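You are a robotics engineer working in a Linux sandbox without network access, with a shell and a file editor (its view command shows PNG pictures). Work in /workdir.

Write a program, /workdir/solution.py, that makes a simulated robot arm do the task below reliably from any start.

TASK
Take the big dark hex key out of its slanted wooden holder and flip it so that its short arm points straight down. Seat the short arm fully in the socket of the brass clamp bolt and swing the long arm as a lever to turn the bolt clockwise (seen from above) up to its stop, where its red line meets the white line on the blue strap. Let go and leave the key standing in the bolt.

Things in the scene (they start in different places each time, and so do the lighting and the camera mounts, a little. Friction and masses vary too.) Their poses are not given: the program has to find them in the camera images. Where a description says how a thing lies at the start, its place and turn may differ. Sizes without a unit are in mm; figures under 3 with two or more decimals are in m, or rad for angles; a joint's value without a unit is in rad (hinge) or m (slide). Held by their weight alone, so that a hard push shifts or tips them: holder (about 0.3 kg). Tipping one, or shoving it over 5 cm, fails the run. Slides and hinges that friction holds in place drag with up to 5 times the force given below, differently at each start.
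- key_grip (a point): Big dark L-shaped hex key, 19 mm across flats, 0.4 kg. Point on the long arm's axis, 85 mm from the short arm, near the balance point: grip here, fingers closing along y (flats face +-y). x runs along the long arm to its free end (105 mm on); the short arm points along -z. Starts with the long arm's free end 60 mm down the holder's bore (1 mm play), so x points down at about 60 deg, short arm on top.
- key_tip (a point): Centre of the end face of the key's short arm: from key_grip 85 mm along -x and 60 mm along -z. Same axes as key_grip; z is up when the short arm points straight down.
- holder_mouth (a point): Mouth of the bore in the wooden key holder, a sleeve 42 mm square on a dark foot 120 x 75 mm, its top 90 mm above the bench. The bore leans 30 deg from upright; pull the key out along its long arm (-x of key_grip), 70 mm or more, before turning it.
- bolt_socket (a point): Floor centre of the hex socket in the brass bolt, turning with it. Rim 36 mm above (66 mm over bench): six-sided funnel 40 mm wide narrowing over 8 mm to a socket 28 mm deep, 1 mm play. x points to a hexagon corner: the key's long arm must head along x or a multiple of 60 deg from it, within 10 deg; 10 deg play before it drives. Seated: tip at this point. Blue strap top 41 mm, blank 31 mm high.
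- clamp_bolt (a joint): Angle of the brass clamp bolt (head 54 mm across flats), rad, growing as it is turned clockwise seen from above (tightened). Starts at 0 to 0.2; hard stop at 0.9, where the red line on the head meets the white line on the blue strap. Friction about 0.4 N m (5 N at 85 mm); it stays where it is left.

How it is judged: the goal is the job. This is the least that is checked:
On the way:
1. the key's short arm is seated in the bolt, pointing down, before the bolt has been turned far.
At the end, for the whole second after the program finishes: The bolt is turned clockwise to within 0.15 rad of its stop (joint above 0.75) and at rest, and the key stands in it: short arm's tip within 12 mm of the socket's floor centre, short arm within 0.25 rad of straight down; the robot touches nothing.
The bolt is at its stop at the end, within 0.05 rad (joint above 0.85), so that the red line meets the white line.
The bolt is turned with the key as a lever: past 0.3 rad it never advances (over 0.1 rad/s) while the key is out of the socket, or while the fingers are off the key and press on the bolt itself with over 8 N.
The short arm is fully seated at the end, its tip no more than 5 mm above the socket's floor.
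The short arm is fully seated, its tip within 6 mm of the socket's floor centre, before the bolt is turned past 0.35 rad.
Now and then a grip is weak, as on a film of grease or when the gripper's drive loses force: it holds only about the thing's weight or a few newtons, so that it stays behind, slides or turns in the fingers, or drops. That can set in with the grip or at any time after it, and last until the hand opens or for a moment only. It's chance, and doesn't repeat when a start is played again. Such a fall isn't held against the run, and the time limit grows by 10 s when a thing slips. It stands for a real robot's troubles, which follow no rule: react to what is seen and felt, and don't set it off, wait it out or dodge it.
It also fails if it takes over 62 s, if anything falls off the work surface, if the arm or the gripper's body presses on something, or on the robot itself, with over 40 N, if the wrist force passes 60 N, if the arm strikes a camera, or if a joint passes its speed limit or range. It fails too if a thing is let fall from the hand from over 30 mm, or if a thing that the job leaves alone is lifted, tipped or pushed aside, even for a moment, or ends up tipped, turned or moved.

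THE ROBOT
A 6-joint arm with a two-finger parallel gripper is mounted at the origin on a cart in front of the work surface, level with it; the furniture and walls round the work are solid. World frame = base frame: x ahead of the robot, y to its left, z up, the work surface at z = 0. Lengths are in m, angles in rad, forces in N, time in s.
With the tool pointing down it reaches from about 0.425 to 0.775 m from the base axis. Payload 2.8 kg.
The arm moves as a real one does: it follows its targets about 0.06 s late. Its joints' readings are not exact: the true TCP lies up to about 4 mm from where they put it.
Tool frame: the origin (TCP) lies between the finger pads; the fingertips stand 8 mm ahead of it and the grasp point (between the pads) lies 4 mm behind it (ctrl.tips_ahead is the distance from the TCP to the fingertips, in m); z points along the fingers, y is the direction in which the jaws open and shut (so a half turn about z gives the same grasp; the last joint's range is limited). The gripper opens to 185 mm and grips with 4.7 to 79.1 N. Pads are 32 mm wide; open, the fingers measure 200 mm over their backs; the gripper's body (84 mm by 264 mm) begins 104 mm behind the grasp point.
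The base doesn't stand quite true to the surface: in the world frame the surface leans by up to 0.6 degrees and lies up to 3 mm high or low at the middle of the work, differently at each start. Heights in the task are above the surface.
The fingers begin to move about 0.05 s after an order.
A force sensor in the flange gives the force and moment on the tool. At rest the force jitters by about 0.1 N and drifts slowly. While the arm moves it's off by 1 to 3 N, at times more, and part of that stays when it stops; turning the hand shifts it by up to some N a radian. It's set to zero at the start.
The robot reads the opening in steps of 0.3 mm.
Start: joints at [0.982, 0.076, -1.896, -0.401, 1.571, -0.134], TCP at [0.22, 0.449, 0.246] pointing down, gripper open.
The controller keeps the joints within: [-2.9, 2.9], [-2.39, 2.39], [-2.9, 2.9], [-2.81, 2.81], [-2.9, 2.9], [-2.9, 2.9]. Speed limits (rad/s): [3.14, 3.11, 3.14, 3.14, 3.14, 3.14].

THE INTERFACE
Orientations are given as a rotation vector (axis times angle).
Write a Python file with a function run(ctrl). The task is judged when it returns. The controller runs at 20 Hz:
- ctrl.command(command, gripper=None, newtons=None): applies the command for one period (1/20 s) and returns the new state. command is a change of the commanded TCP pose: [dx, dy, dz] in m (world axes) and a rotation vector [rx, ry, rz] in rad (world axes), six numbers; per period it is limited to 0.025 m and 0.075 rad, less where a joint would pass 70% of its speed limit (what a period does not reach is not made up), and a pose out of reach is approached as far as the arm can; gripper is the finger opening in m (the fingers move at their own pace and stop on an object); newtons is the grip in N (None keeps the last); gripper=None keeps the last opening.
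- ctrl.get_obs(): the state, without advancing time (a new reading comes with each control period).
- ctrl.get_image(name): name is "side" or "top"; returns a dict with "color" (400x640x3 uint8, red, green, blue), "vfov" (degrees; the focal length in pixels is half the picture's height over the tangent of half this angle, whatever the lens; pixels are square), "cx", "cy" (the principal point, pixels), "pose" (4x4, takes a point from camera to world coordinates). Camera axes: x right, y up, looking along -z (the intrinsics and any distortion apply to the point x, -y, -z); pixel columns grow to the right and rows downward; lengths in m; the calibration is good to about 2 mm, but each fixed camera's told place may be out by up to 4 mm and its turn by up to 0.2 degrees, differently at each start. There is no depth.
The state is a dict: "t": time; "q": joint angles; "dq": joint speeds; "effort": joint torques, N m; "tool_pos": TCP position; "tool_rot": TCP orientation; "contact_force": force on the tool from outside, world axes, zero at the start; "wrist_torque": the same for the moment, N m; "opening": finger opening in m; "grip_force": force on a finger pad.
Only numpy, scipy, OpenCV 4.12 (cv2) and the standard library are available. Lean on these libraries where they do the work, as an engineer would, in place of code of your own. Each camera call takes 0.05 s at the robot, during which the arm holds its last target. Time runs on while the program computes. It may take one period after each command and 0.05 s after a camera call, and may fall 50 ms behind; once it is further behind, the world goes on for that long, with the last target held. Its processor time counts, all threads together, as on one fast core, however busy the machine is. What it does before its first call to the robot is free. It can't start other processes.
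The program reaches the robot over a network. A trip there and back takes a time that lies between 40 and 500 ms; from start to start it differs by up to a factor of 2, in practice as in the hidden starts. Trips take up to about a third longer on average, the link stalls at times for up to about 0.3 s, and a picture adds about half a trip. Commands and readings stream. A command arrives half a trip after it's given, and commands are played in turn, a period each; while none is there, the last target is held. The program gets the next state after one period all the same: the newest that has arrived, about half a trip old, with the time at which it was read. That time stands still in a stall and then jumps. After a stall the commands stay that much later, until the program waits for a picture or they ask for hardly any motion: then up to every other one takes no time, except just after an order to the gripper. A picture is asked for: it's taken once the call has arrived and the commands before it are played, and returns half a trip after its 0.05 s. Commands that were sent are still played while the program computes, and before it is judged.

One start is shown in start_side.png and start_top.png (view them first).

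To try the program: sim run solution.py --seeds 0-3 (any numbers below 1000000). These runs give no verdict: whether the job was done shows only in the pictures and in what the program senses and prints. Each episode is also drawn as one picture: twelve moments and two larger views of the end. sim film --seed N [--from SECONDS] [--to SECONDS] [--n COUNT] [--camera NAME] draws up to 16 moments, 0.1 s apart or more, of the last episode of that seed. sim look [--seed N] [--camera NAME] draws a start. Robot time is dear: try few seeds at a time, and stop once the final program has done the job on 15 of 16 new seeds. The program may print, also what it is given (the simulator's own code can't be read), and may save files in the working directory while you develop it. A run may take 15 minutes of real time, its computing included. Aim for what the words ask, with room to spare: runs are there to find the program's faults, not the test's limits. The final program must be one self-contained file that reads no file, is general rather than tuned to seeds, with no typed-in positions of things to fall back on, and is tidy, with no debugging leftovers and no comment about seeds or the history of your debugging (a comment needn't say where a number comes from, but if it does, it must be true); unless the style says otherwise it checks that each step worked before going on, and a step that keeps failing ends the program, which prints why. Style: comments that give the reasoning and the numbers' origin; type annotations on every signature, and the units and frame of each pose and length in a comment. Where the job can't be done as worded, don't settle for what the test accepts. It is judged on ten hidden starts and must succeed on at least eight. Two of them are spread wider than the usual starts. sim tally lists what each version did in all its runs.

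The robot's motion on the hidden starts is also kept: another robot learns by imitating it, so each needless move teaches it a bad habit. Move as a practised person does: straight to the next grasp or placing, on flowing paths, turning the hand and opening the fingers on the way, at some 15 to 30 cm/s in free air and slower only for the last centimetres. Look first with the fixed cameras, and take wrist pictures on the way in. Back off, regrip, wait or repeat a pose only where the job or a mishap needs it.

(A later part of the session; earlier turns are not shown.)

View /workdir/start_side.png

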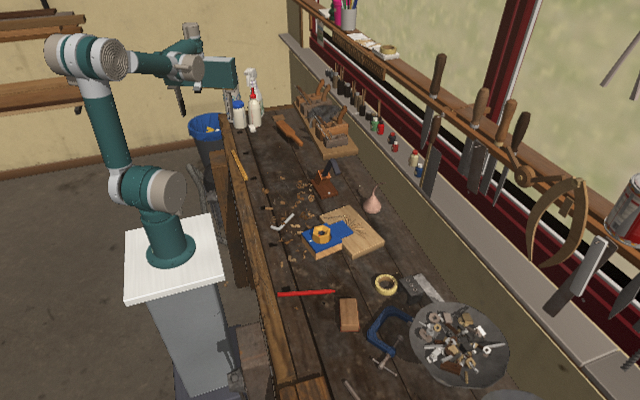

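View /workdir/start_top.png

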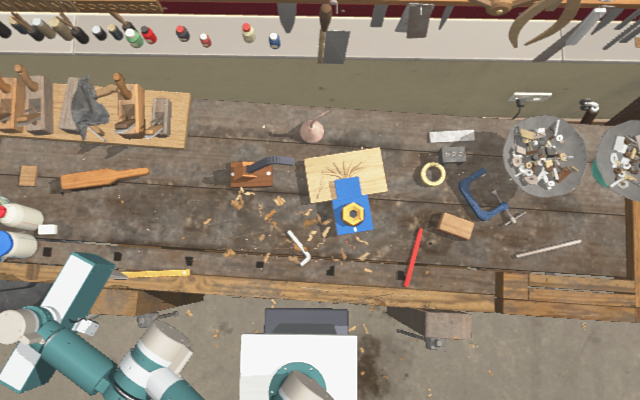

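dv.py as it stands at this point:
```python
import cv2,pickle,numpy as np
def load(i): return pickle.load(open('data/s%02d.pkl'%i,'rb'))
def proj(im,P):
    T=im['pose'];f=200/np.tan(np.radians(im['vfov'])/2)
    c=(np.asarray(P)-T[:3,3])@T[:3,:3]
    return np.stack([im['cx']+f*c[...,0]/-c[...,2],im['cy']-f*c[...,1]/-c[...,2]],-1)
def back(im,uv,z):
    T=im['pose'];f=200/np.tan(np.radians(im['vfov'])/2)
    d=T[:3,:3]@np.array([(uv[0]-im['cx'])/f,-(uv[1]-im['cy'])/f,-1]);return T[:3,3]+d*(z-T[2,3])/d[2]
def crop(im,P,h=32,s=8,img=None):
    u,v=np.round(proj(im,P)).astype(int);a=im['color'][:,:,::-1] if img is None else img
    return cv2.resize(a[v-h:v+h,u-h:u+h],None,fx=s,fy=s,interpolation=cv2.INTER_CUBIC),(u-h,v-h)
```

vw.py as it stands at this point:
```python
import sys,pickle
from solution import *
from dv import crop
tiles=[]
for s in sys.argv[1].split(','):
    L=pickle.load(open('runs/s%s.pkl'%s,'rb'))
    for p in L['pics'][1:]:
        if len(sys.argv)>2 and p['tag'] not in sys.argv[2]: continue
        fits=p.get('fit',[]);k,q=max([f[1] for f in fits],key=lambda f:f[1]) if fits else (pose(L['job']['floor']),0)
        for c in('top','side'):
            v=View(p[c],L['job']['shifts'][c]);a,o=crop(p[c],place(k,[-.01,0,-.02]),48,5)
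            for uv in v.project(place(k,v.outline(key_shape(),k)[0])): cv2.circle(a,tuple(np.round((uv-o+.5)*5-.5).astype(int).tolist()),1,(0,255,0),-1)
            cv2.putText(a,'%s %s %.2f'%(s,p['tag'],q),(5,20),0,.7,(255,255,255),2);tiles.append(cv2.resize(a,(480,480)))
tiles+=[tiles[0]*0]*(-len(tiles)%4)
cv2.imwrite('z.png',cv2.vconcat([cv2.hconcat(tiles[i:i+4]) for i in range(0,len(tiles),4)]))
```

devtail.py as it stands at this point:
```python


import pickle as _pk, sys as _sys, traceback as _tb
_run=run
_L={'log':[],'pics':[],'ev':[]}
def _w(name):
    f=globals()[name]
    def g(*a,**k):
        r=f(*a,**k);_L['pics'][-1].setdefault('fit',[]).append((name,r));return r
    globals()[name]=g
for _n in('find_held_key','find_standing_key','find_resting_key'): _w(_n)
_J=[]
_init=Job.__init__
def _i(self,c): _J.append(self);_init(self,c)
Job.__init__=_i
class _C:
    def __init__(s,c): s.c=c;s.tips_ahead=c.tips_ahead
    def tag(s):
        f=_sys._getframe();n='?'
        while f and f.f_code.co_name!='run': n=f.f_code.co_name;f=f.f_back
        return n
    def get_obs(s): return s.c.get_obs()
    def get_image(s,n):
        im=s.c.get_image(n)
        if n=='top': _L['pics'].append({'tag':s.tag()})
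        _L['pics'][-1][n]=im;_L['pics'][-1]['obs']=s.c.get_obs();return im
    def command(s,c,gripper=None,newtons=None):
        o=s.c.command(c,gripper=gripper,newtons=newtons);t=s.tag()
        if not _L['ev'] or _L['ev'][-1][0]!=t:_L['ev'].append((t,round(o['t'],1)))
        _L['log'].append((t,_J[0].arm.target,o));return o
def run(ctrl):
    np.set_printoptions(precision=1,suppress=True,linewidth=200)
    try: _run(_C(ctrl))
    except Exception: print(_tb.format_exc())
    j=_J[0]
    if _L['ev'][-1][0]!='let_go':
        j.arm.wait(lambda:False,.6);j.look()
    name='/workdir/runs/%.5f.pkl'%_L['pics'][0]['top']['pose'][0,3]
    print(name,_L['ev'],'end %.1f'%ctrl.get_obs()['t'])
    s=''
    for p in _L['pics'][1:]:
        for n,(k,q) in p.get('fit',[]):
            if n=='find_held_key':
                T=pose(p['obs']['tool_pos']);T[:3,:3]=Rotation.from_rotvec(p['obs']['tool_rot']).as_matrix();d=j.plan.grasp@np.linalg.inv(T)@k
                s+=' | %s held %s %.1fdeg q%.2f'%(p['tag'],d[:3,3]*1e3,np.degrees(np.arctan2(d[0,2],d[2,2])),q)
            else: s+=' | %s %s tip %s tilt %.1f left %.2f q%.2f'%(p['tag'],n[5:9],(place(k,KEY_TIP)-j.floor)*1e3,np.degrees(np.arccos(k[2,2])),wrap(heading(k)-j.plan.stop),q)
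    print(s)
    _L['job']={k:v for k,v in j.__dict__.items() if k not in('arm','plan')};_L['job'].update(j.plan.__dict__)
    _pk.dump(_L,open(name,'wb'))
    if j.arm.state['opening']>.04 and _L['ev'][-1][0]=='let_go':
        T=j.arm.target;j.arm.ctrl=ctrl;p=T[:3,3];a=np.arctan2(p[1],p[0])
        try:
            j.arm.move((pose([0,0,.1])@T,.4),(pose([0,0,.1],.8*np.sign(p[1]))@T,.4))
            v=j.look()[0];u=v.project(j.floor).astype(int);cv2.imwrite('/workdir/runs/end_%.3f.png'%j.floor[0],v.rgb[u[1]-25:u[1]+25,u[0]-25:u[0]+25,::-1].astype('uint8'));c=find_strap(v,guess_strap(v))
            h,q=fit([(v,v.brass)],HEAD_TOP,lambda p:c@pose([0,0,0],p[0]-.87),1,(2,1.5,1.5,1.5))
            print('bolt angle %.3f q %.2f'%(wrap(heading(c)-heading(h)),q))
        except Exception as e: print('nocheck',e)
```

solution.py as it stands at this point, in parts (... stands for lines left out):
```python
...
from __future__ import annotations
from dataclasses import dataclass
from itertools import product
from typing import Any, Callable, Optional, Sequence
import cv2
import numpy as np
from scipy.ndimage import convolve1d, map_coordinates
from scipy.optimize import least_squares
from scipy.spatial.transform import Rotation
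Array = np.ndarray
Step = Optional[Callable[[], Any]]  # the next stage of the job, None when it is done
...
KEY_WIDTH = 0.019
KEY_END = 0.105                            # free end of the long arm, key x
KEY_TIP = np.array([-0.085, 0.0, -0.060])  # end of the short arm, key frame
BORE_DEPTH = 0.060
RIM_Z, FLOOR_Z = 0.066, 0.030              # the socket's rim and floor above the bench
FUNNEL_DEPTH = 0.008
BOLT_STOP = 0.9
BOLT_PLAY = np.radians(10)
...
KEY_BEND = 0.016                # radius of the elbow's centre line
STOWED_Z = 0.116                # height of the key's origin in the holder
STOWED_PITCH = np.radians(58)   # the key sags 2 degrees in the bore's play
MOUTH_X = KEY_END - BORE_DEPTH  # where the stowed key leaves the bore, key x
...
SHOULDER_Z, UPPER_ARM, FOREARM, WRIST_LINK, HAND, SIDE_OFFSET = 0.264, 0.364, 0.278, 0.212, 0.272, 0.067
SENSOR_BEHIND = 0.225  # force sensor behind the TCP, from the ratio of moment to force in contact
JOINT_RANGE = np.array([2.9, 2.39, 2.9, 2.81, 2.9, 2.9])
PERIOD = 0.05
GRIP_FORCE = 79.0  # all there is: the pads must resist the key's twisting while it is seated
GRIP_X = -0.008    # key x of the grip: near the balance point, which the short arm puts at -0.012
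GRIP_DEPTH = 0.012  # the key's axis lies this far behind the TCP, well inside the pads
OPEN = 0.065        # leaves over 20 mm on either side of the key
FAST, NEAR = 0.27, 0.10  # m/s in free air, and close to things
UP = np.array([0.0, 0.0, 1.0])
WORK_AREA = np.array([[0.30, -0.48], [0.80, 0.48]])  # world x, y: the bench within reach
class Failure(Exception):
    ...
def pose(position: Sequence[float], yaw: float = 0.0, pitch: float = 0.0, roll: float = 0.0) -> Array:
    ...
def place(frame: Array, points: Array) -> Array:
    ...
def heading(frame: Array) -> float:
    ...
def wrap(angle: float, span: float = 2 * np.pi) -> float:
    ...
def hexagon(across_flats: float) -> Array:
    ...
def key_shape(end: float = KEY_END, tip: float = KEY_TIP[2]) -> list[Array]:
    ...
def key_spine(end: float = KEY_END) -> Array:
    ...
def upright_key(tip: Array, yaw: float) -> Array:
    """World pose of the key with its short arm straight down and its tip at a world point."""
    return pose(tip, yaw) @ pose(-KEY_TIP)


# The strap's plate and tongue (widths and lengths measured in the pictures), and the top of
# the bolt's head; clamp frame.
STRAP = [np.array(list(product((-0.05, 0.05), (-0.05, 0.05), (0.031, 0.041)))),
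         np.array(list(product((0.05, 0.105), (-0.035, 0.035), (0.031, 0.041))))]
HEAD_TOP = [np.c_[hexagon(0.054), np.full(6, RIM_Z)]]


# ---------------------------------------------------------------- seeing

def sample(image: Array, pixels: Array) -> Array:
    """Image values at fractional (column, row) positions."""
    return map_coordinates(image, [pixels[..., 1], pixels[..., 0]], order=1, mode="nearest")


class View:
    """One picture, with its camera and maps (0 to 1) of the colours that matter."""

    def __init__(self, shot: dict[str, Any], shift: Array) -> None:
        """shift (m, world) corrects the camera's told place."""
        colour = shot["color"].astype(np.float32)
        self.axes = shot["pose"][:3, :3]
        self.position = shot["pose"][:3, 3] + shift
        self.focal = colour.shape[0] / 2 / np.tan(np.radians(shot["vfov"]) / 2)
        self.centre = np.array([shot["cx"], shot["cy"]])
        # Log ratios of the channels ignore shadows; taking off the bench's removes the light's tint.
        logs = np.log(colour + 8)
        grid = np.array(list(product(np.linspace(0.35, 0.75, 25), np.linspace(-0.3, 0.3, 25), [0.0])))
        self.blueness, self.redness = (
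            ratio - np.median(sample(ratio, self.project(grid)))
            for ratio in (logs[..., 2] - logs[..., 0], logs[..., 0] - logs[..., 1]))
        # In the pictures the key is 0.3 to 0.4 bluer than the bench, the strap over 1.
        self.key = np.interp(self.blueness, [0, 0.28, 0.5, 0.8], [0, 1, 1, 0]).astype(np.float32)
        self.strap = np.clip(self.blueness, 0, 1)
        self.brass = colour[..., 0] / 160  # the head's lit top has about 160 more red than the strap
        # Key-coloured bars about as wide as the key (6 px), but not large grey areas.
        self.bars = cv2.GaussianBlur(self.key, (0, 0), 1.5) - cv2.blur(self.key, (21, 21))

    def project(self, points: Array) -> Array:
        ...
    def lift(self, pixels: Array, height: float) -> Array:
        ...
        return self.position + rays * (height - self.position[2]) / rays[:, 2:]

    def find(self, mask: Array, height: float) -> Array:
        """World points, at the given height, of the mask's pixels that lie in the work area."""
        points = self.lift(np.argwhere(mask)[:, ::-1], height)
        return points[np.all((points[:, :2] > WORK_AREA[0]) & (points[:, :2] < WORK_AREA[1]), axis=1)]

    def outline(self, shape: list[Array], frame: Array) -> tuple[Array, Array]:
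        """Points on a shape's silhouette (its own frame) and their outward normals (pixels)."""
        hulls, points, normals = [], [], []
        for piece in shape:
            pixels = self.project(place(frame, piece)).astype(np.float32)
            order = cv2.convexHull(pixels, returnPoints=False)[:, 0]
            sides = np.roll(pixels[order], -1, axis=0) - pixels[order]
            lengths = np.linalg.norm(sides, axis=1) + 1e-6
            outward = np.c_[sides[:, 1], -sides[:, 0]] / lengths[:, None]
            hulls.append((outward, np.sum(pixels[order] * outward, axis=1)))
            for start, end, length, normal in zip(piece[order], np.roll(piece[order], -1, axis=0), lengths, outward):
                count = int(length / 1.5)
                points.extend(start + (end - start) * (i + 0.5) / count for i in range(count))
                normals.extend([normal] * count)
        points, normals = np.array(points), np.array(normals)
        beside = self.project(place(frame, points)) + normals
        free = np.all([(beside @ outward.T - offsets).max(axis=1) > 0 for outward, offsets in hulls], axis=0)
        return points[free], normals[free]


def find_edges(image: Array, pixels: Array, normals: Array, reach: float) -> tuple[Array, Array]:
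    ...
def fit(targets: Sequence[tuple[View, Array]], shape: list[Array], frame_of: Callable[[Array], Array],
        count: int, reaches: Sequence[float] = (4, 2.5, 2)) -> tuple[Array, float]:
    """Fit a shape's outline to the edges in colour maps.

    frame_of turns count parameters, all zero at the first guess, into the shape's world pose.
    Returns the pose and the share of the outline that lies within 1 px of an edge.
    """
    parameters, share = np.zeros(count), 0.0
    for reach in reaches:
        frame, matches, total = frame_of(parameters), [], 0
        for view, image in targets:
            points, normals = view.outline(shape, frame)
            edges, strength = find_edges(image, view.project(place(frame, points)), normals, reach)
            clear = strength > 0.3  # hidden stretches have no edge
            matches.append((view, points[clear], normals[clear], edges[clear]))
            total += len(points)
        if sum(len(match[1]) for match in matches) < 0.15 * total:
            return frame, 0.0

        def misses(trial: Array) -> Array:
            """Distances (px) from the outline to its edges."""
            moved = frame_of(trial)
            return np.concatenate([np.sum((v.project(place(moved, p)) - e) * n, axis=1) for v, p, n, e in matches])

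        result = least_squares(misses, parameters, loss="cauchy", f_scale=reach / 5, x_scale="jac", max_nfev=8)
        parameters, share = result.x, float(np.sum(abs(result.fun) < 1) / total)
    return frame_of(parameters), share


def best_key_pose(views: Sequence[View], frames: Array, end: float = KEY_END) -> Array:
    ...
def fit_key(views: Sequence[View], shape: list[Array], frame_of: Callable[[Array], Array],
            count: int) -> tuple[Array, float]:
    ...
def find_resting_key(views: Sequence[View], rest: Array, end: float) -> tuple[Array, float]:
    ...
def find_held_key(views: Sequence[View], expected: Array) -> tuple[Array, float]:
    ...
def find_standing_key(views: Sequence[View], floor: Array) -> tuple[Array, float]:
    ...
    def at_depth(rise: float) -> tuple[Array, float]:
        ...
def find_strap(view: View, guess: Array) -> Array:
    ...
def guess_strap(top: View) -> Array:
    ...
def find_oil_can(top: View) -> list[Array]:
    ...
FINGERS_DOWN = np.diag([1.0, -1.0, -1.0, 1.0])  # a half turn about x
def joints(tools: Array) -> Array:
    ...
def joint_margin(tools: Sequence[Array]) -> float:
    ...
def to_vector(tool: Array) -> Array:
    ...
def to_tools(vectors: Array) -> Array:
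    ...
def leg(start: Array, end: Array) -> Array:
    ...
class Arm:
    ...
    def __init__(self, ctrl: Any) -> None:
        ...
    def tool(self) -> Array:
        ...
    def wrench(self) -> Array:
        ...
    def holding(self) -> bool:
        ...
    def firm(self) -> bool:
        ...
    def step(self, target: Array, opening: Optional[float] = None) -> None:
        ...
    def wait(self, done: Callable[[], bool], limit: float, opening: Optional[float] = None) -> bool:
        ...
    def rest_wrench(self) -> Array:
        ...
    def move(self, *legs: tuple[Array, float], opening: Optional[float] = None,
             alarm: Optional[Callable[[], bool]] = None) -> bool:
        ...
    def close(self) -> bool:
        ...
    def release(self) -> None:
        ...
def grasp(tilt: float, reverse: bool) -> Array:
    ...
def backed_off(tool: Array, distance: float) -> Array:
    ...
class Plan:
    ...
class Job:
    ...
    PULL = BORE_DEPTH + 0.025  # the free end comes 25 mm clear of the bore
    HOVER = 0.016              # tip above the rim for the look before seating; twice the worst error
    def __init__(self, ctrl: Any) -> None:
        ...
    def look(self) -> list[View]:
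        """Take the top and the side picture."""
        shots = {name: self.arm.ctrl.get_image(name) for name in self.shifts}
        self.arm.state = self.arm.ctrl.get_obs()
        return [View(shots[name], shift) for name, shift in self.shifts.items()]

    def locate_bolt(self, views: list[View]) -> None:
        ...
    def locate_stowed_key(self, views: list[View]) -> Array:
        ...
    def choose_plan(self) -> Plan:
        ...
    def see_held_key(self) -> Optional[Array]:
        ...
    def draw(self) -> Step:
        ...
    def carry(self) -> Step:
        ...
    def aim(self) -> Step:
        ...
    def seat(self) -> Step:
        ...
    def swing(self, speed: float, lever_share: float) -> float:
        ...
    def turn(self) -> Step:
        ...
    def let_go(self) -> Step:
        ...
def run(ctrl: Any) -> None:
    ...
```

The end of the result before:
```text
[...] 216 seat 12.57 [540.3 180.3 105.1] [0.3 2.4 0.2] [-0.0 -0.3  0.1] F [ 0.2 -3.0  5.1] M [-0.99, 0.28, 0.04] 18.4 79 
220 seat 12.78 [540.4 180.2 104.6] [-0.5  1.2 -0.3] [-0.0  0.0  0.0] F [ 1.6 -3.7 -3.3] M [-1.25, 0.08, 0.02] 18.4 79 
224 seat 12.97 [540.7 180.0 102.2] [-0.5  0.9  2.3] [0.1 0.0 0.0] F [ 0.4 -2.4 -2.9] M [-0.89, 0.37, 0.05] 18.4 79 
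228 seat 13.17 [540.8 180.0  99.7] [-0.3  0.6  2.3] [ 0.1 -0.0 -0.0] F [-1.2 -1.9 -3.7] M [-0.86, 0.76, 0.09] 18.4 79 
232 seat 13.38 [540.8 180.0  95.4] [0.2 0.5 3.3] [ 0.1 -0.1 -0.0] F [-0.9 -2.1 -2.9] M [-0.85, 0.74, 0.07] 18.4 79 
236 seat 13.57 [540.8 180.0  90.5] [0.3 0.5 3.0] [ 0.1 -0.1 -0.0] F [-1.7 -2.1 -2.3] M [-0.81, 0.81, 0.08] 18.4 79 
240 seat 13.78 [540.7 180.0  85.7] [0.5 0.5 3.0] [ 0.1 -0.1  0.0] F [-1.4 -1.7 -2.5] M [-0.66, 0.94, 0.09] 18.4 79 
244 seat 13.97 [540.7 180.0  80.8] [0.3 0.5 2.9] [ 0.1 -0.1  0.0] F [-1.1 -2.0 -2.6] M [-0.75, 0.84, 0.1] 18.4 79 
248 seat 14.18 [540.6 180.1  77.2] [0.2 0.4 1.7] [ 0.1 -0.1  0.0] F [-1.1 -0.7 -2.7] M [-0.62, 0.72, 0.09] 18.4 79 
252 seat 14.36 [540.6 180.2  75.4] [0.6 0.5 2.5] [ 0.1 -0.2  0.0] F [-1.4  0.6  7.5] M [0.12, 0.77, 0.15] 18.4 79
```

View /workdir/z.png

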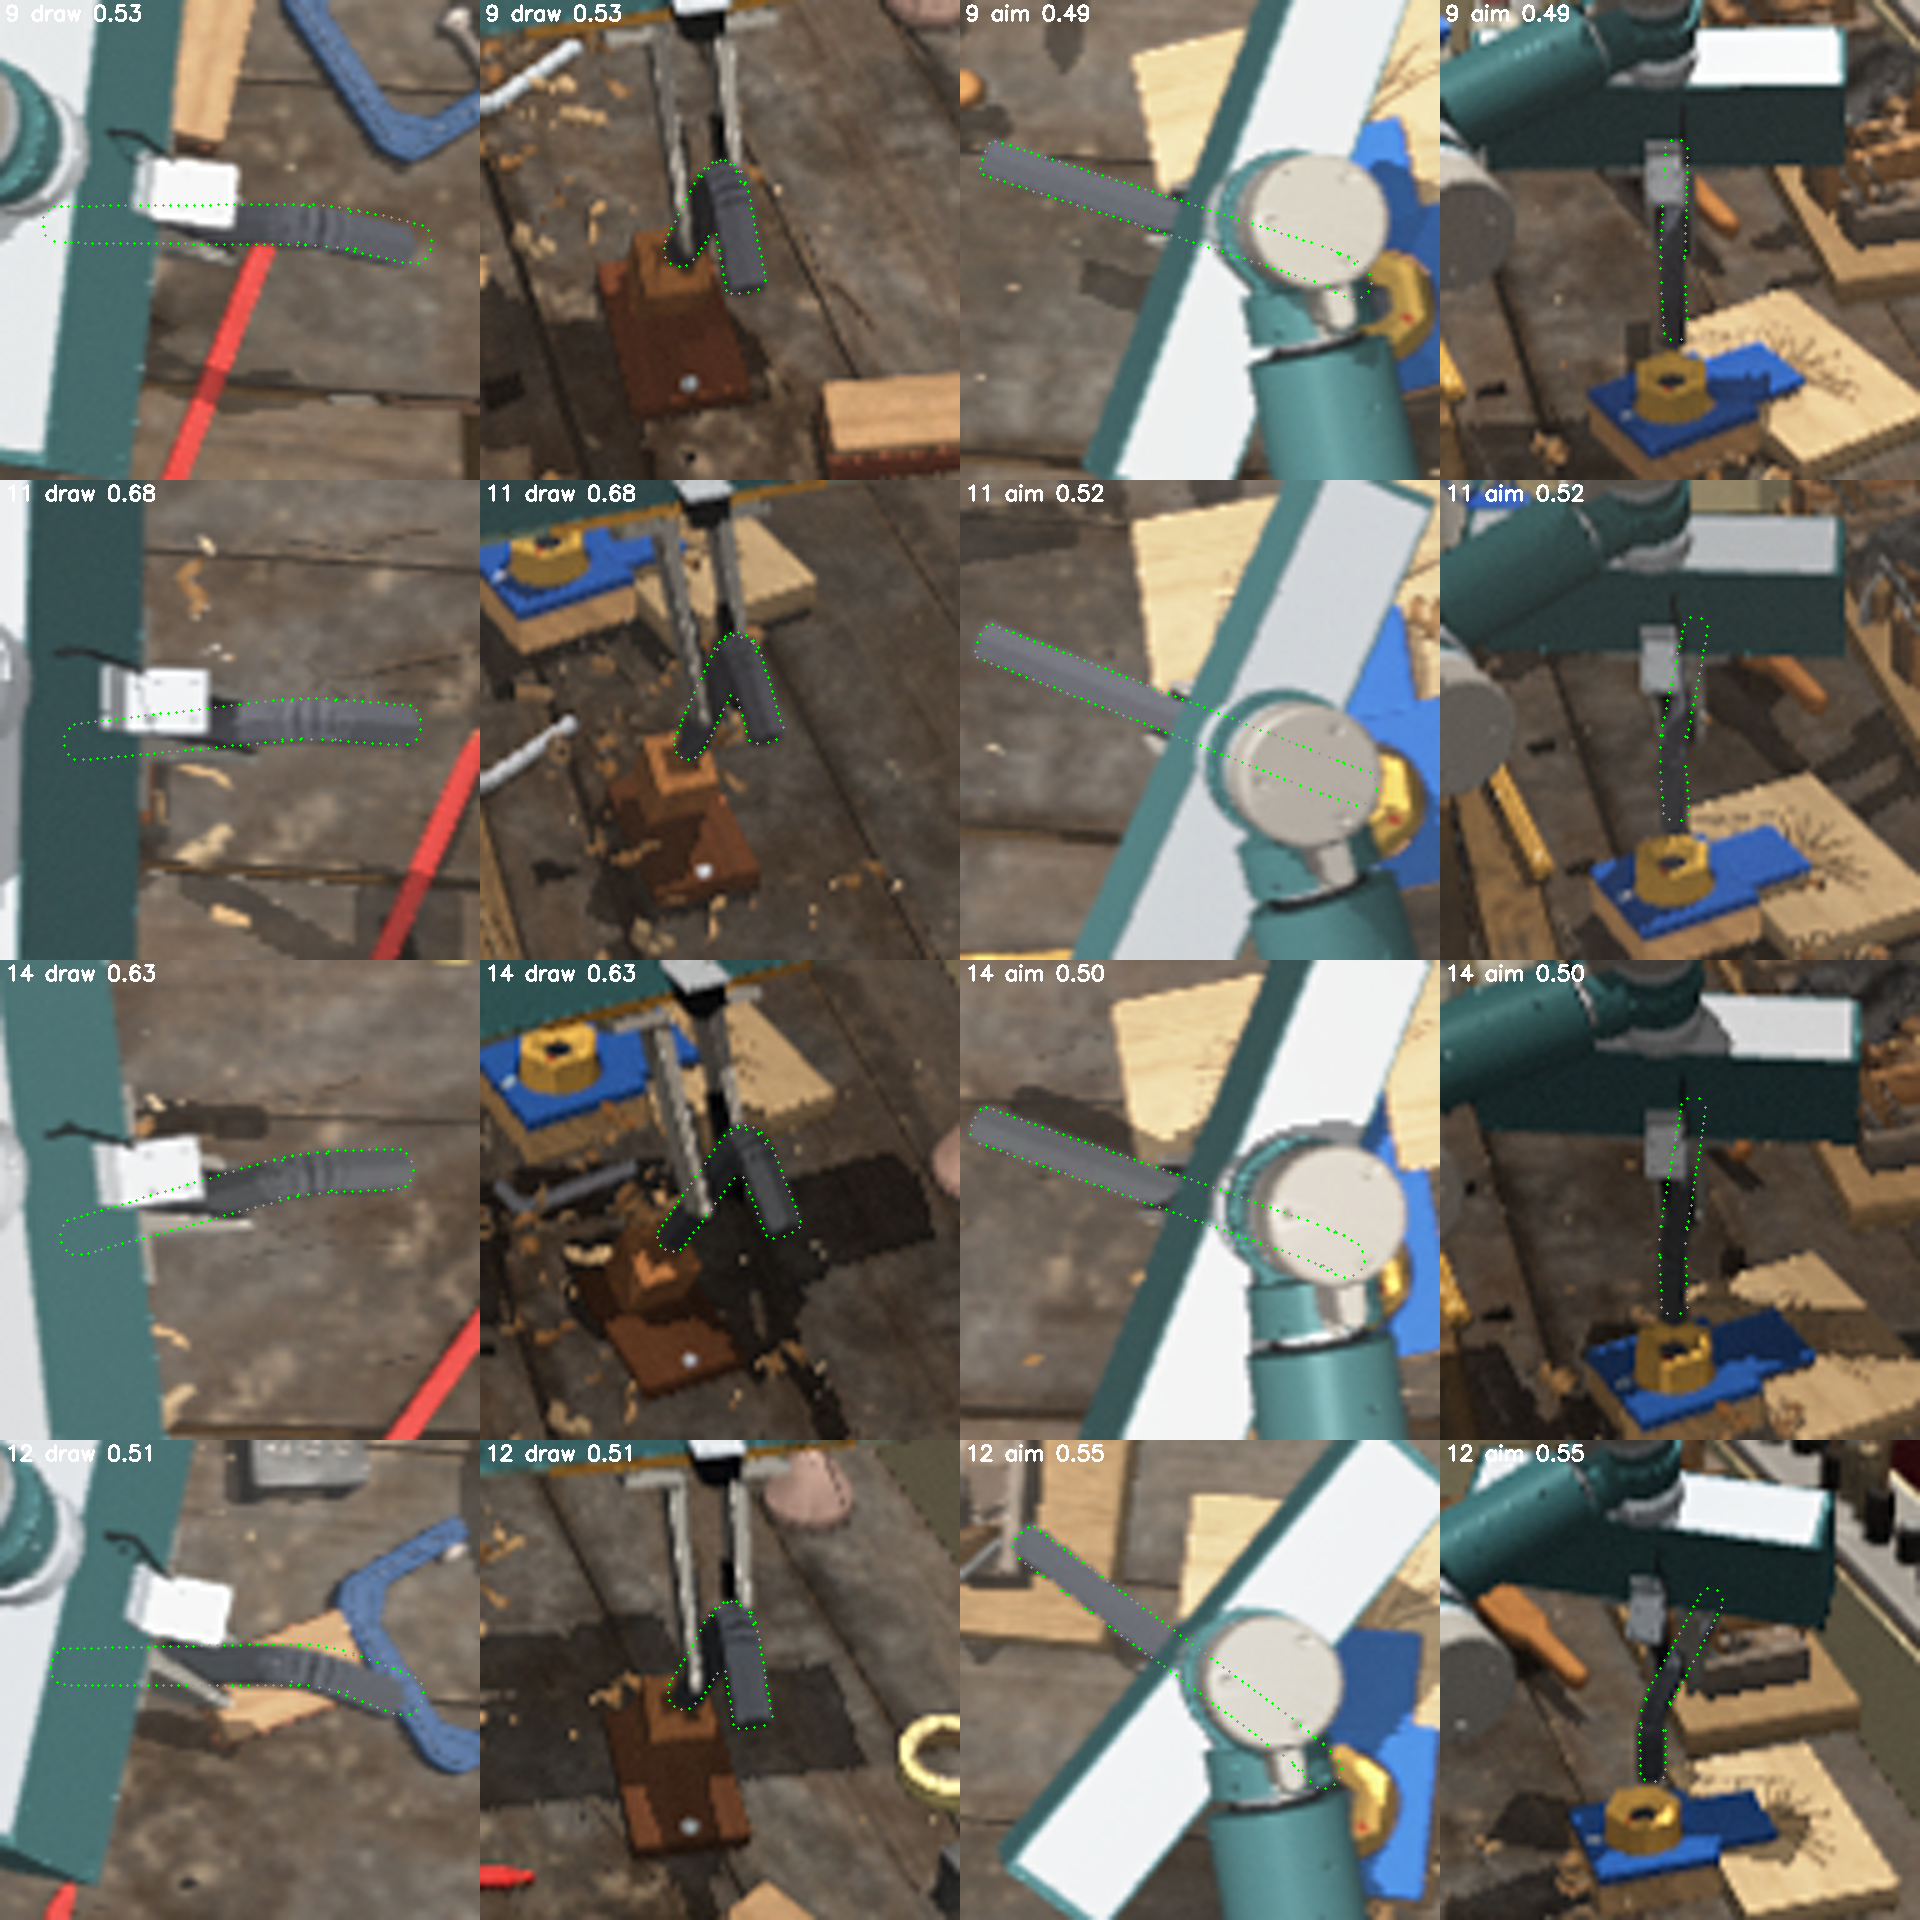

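```bash
cd /workdir; python3 - <<'E'
s=open('solution.py').read()
def rep(a,b):
    global s
    assert s.count(a)==1,(a,s.count(a));s=s.replace(a,b)
rep('''HEAD_TOP = [np.c_[hexagon(0.054), np.full(6, RIM_Z)]]
''','''HEAD_TOP = [np.c_[hexagon(0.054), np.full(6, RIM_Z)]]
# Boxes (low and high corner, tool frame) round what can hide the key: the gripper's body, the
# bracket on its side and the wrist (the last two sized from the pictures).
HAND_BOXES = np.array([[[-0.045, -0.135, -0.190], [0.045, 0.135, -0.105]],
                       [[-0.095, -0.025, -0.135], [-0.040, 0.025, -0.090]],
                       [[-0.045, -0.045, -0.320], [0.045, 0.045, -0.190]]])
''')
rep('''    def __init__(self, shot: dict[str, Any], shift: Array) -> None:
        """shift (m, world) corrects the camera's told place."""
''','''    def __init__(self, shot: dict[str, Any], shift: Array, tool: Array, opening: float) -> None:
        """shift (m, world) corrects the camera's told place; tool and opening say where the hand is."""
        self.to_tool = np.linalg.inv(tool)
        finger = np.array([[-0.019, opening / 2 + 0.001, -0.110], [0.019, opening / 2 + 0.011, 0.011]])
        self.boxes = np.array([*HAND_BOXES, finger, finger * [1, -1, 1]])
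''')
rep('''        # In the pictures the key is 0.3 to 0.4 bluer than the bench, the strap over 1.
        self.key = np.interp(self.blueness, [0, 0.28, 0.5, 0.8], [0, 1, 1, 0]).astype(np.float32)
''','''        # In the pictures the key is 0.3 to 0.4 bluer than the bench and the strap over 1; the
        # teal arm lacks red far more than the key does.
        self.key = (np.interp(self.blueness, [0, 0.28, 0.5, 0.8], [0, 1, 1, 0])
                    * np.interp(self.redness, [-0.45, -0.3], [0, 1])).astype(np.float32)
''')
rep('''    def outline(self''','''    def sees(self, points: Array) -> Array:
        """For each world point, whether the hand leaves the line from it to the camera free."""
        starts = place(self.to_tool, points)[..., None, None, :]
        crossings = (self.boxes - starts) / (place(self.to_tool, self.position) - starts)
        enter, leave = crossings.min(axis=-2).max(axis=-1), crossings.max(axis=-2).min(axis=-1)
        return ~np.any((enter < leave) & (leave > 0), axis=-1)

    def outline(self''')
rep('''Points on a shape's silhouette''','''Visible points on a shape's silhouette''')
rep('''                count = int(length / 1.5)
''','''                # Short sides are sampled more densely: they alone fix a bar's place along its length.
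                count = int(max(length / 1.5, min(2 * length, 8)))
''')
rep('''        return points[free], normals[free]''','''        free &= self.sees(place(frame, points))
        return points[free], normals[free]''')
rep("if sum(len(match[1]) for match in matches) < 0.15 * total:","if sum(len(match[1]) for match in matches) < 20:")
rep('''        return [View(shots[name], shift) for''','''        return [View(shots[name], shift, self.arm.tool, self.arm.state["opening"]) for''')
open('solution.py','w').write(s)
s=open('vw.py').read()
rep("v=View(p[c],L['job']['shifts'][c]);","v=mkview(p,L,c);")
rep("from dv import crop","from dv import crop,mkview")
open('vw.py','w').write(s)
s=open('devtail.py').read()
rep("v=j.look()[0];u=","rgb=ctrl.get_image('top')['color'];v=j.look()[0];u=");rep("v.rgb[","rgb[")
open('devtail.py','w').write(s)
E
cat >> dv.py <<'E'
def tool(o):
    from scipy.spatial.transform import Rotation
    T=np.eye(4);T[:3,3]=o['tool_pos'];T[:3,:3]=Rotation.from_rotvec(o['tool_rot']).as_matrix();return T
def mkview(p,L,c):
    from solution import View
    return View(p[c],L['job']['shifts'][c],tool(p['obs']),p['obs']['opening'])
E
cat > c4.py <<'E'
from solution import *; from dv import *
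import sys,time
np.set_printoptions(precision=1,suppress=True,linewidth=200);tiles=[]
for s in range(16):
    L=pickle.load(open('runs/s%d.pkl'%s,'rb'));J=L['job'];out='%2d'%s
    for p in L['pics'][1:]:
        V=[mkview(p,L,c) for c in('top','side')];T=tool(p['obs'])
        if p['tag'] in('draw','aim'):
            t=time.time();k,q=find_held_key(V,T@np.linalg.inv(J['grasp']));d=J['grasp']@np.linalg.inv(T)@k
            out+=' | %s %s %.0f q%.2f %.2fs'%(p['tag'],d[:3,3]*1e3,np.degrees(np.arctan2(d[0,2],d[2,2])),q,time.time()-t)
            if p['tag']=='aim':
                o=[o for t,_,o in L['log'] if t=='seat'][-1];out+=' err %s'%((place(tool(o)@np.linalg.inv(T)@k,KEY_TIP)-J['floor'])*1e3)
                if s in(5,9,11,14,12,0,3,8):
                    v=V[1];P=place(k,[-.06,0,-.03])
                    for img in(None,cv2.merge([(v.key*255).astype('uint8')]*3)):
                        a,o=crop(p['side'],P,30,8,img)
                        for uv in v.project(place(k,v.outline(key_shape(),k)[0])): cv2.circle(a,tuple(np.round((uv-o+.5)*8-.5).astype(int).tolist()),1,(0,0,255),-1)
                        tiles.append(a)
        elif p['tag']=='let_go':
            k,q=find_standing_key(V,J['floor']);out+=' | stand %.0f tilt %.1f q%.2f'%((place(k,KEY_TIP)-J['floor'])[2]*1e3,np.degrees(np.arccos(k[2,2])),q)
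    print(out)
cv2.imwrite('z.png',cv2.vconcat([cv2.hconcat(tiles[i:i+4]) for i in range(0,len(tiles),4)]))
E
OMP_NUM_THREADS=1 python3 c4.py
```

View /workdir/z.png

```text
 0 | draw [-0.3 -3.5 -1.7] -0 q0.92 0.22s | aim [-4.  -0.5  1.3] -0 q0.91 0.18s err [ 0.3 -0.6  0.5] | stand -0 tilt 4.1 q0.92
 1 | draw [ 0.2  0.6 -1.5] 0 q0.93 0.18s | aim [ 0.2 -2.4 -1. ] 0 q0.94 0.19s err [ 1.9  1.  -1.3] | stand 0 tilt 4.4 q0.96
 2 | draw [ 1.5 -4.7 -1.6] 0 q0.89 0.18s | aim [-1.6 -5.6  1. ] -0 q0.95 0.19s err [-0.8  0.2 -0.4] | stand -0 tilt 4.3 q0.89
 3 | draw [ 2.6  0.6 -1.5] 0 q0.89 0.18s | aim [-1.4 -1.2  5.1] -0 q0.93 0.18s err [ 2.4  0.2 -0.6] | stand 0 tilt 5.0 q0.92
 4 | draw [ 0.7  0.8 -1.3] 0 q0.89 0.18s | aim [ 0.   2.3 -3. ] 0 q0.87 0.20s err [ 2.1  0.7 -1.7] | stand 0 tilt 3.9 q0.93
 5 | draw [-1.   2.1 -0.3] 0 q0.78 0.19s | aim [-4.7 -3.   4.5] -0 q0.97 0.17s err [ 1.6 -3.9  2.9] | stand 0 tilt 3.5 q0.93
 6 | draw [ 1.4 -5.  -1.3] 0 q0.88 0.19s | aim [-1.3 -1.9  0.7] -0 q0.96 0.19s err [-0.7 -0.4  1.6] | stand -0 tilt 5.1 q0.91
 7 | draw [ 0.8  0.5 -2. ] -0 q0.93 0.18s | aim [-0.4 -2.9 -2.7] -0 q0.99 0.19s err [ 1.5  1.2 -1.6] | stand 0 tilt 5.1 q0.90
 8 | draw [ 0.7 -1.5 -1.3] 0 q0.93 0.17s | aim [ 2.8 -6.   1.6] 0 q0.98 0.17s err [ 2.3 -0.6 -3. ] | stand -0 tilt 4.8 q0.80
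 9 | draw [ 1.6 -0.9 -1.5] -0 q0.83 0.17s | aim [-0.5 -3.3  5.5] 0 q0.99 0.17s err [ 2.7 -0.4  0.6]
10 | draw [ 1.2 -0.2 -1.7] 0 q0.92 0.18s | aim [ 0.7 -2.4 -0.6] 0 q0.95 0.17s err [ 2.  -0.2 -0.7] | stand 0 tilt 4.2 q0.95
11 | draw [ 0.6  3.2 -0.6] -0 q0.89 0.19s | aim [-1.2 -2.   7.6] -0 q0.95 0.17s err [ 5.5  3.4 -2.3]
12 | draw [-12.2   5.2  -3.8] -0 q0.62 0.18s | aim [-4.8 -1.6  5.7] -0 q0.98 0.17s err [ 0.4 -5.   4.8] | stand 0 tilt 3.7 q0.89
13 | draw [ 0.7 -1.4 -1.5] -0 q0.90 0.18s | aim [ 1.6 -2.  -1.2] 0 q0.98 0.18s err [ 2.2  0.1 -0.6] | stand 0 tilt 4.9 q0.94
14 | draw [ 2.2  2.7 -1.5] 0 q0.84 0.17s | aim [-1.  -0.1  5.6] -0 q0.99 0.16s err [ 2.8  0.6 -1.3]
15 | draw [ 2.5  0.6 -0.5] 0 q0.85 0.18s | aim [0.5 0.8 2.1] -0 q0.95 0.17s err [ 2.5 -1.  -0.2] | stand -0 tilt 4.8 q0.92
```

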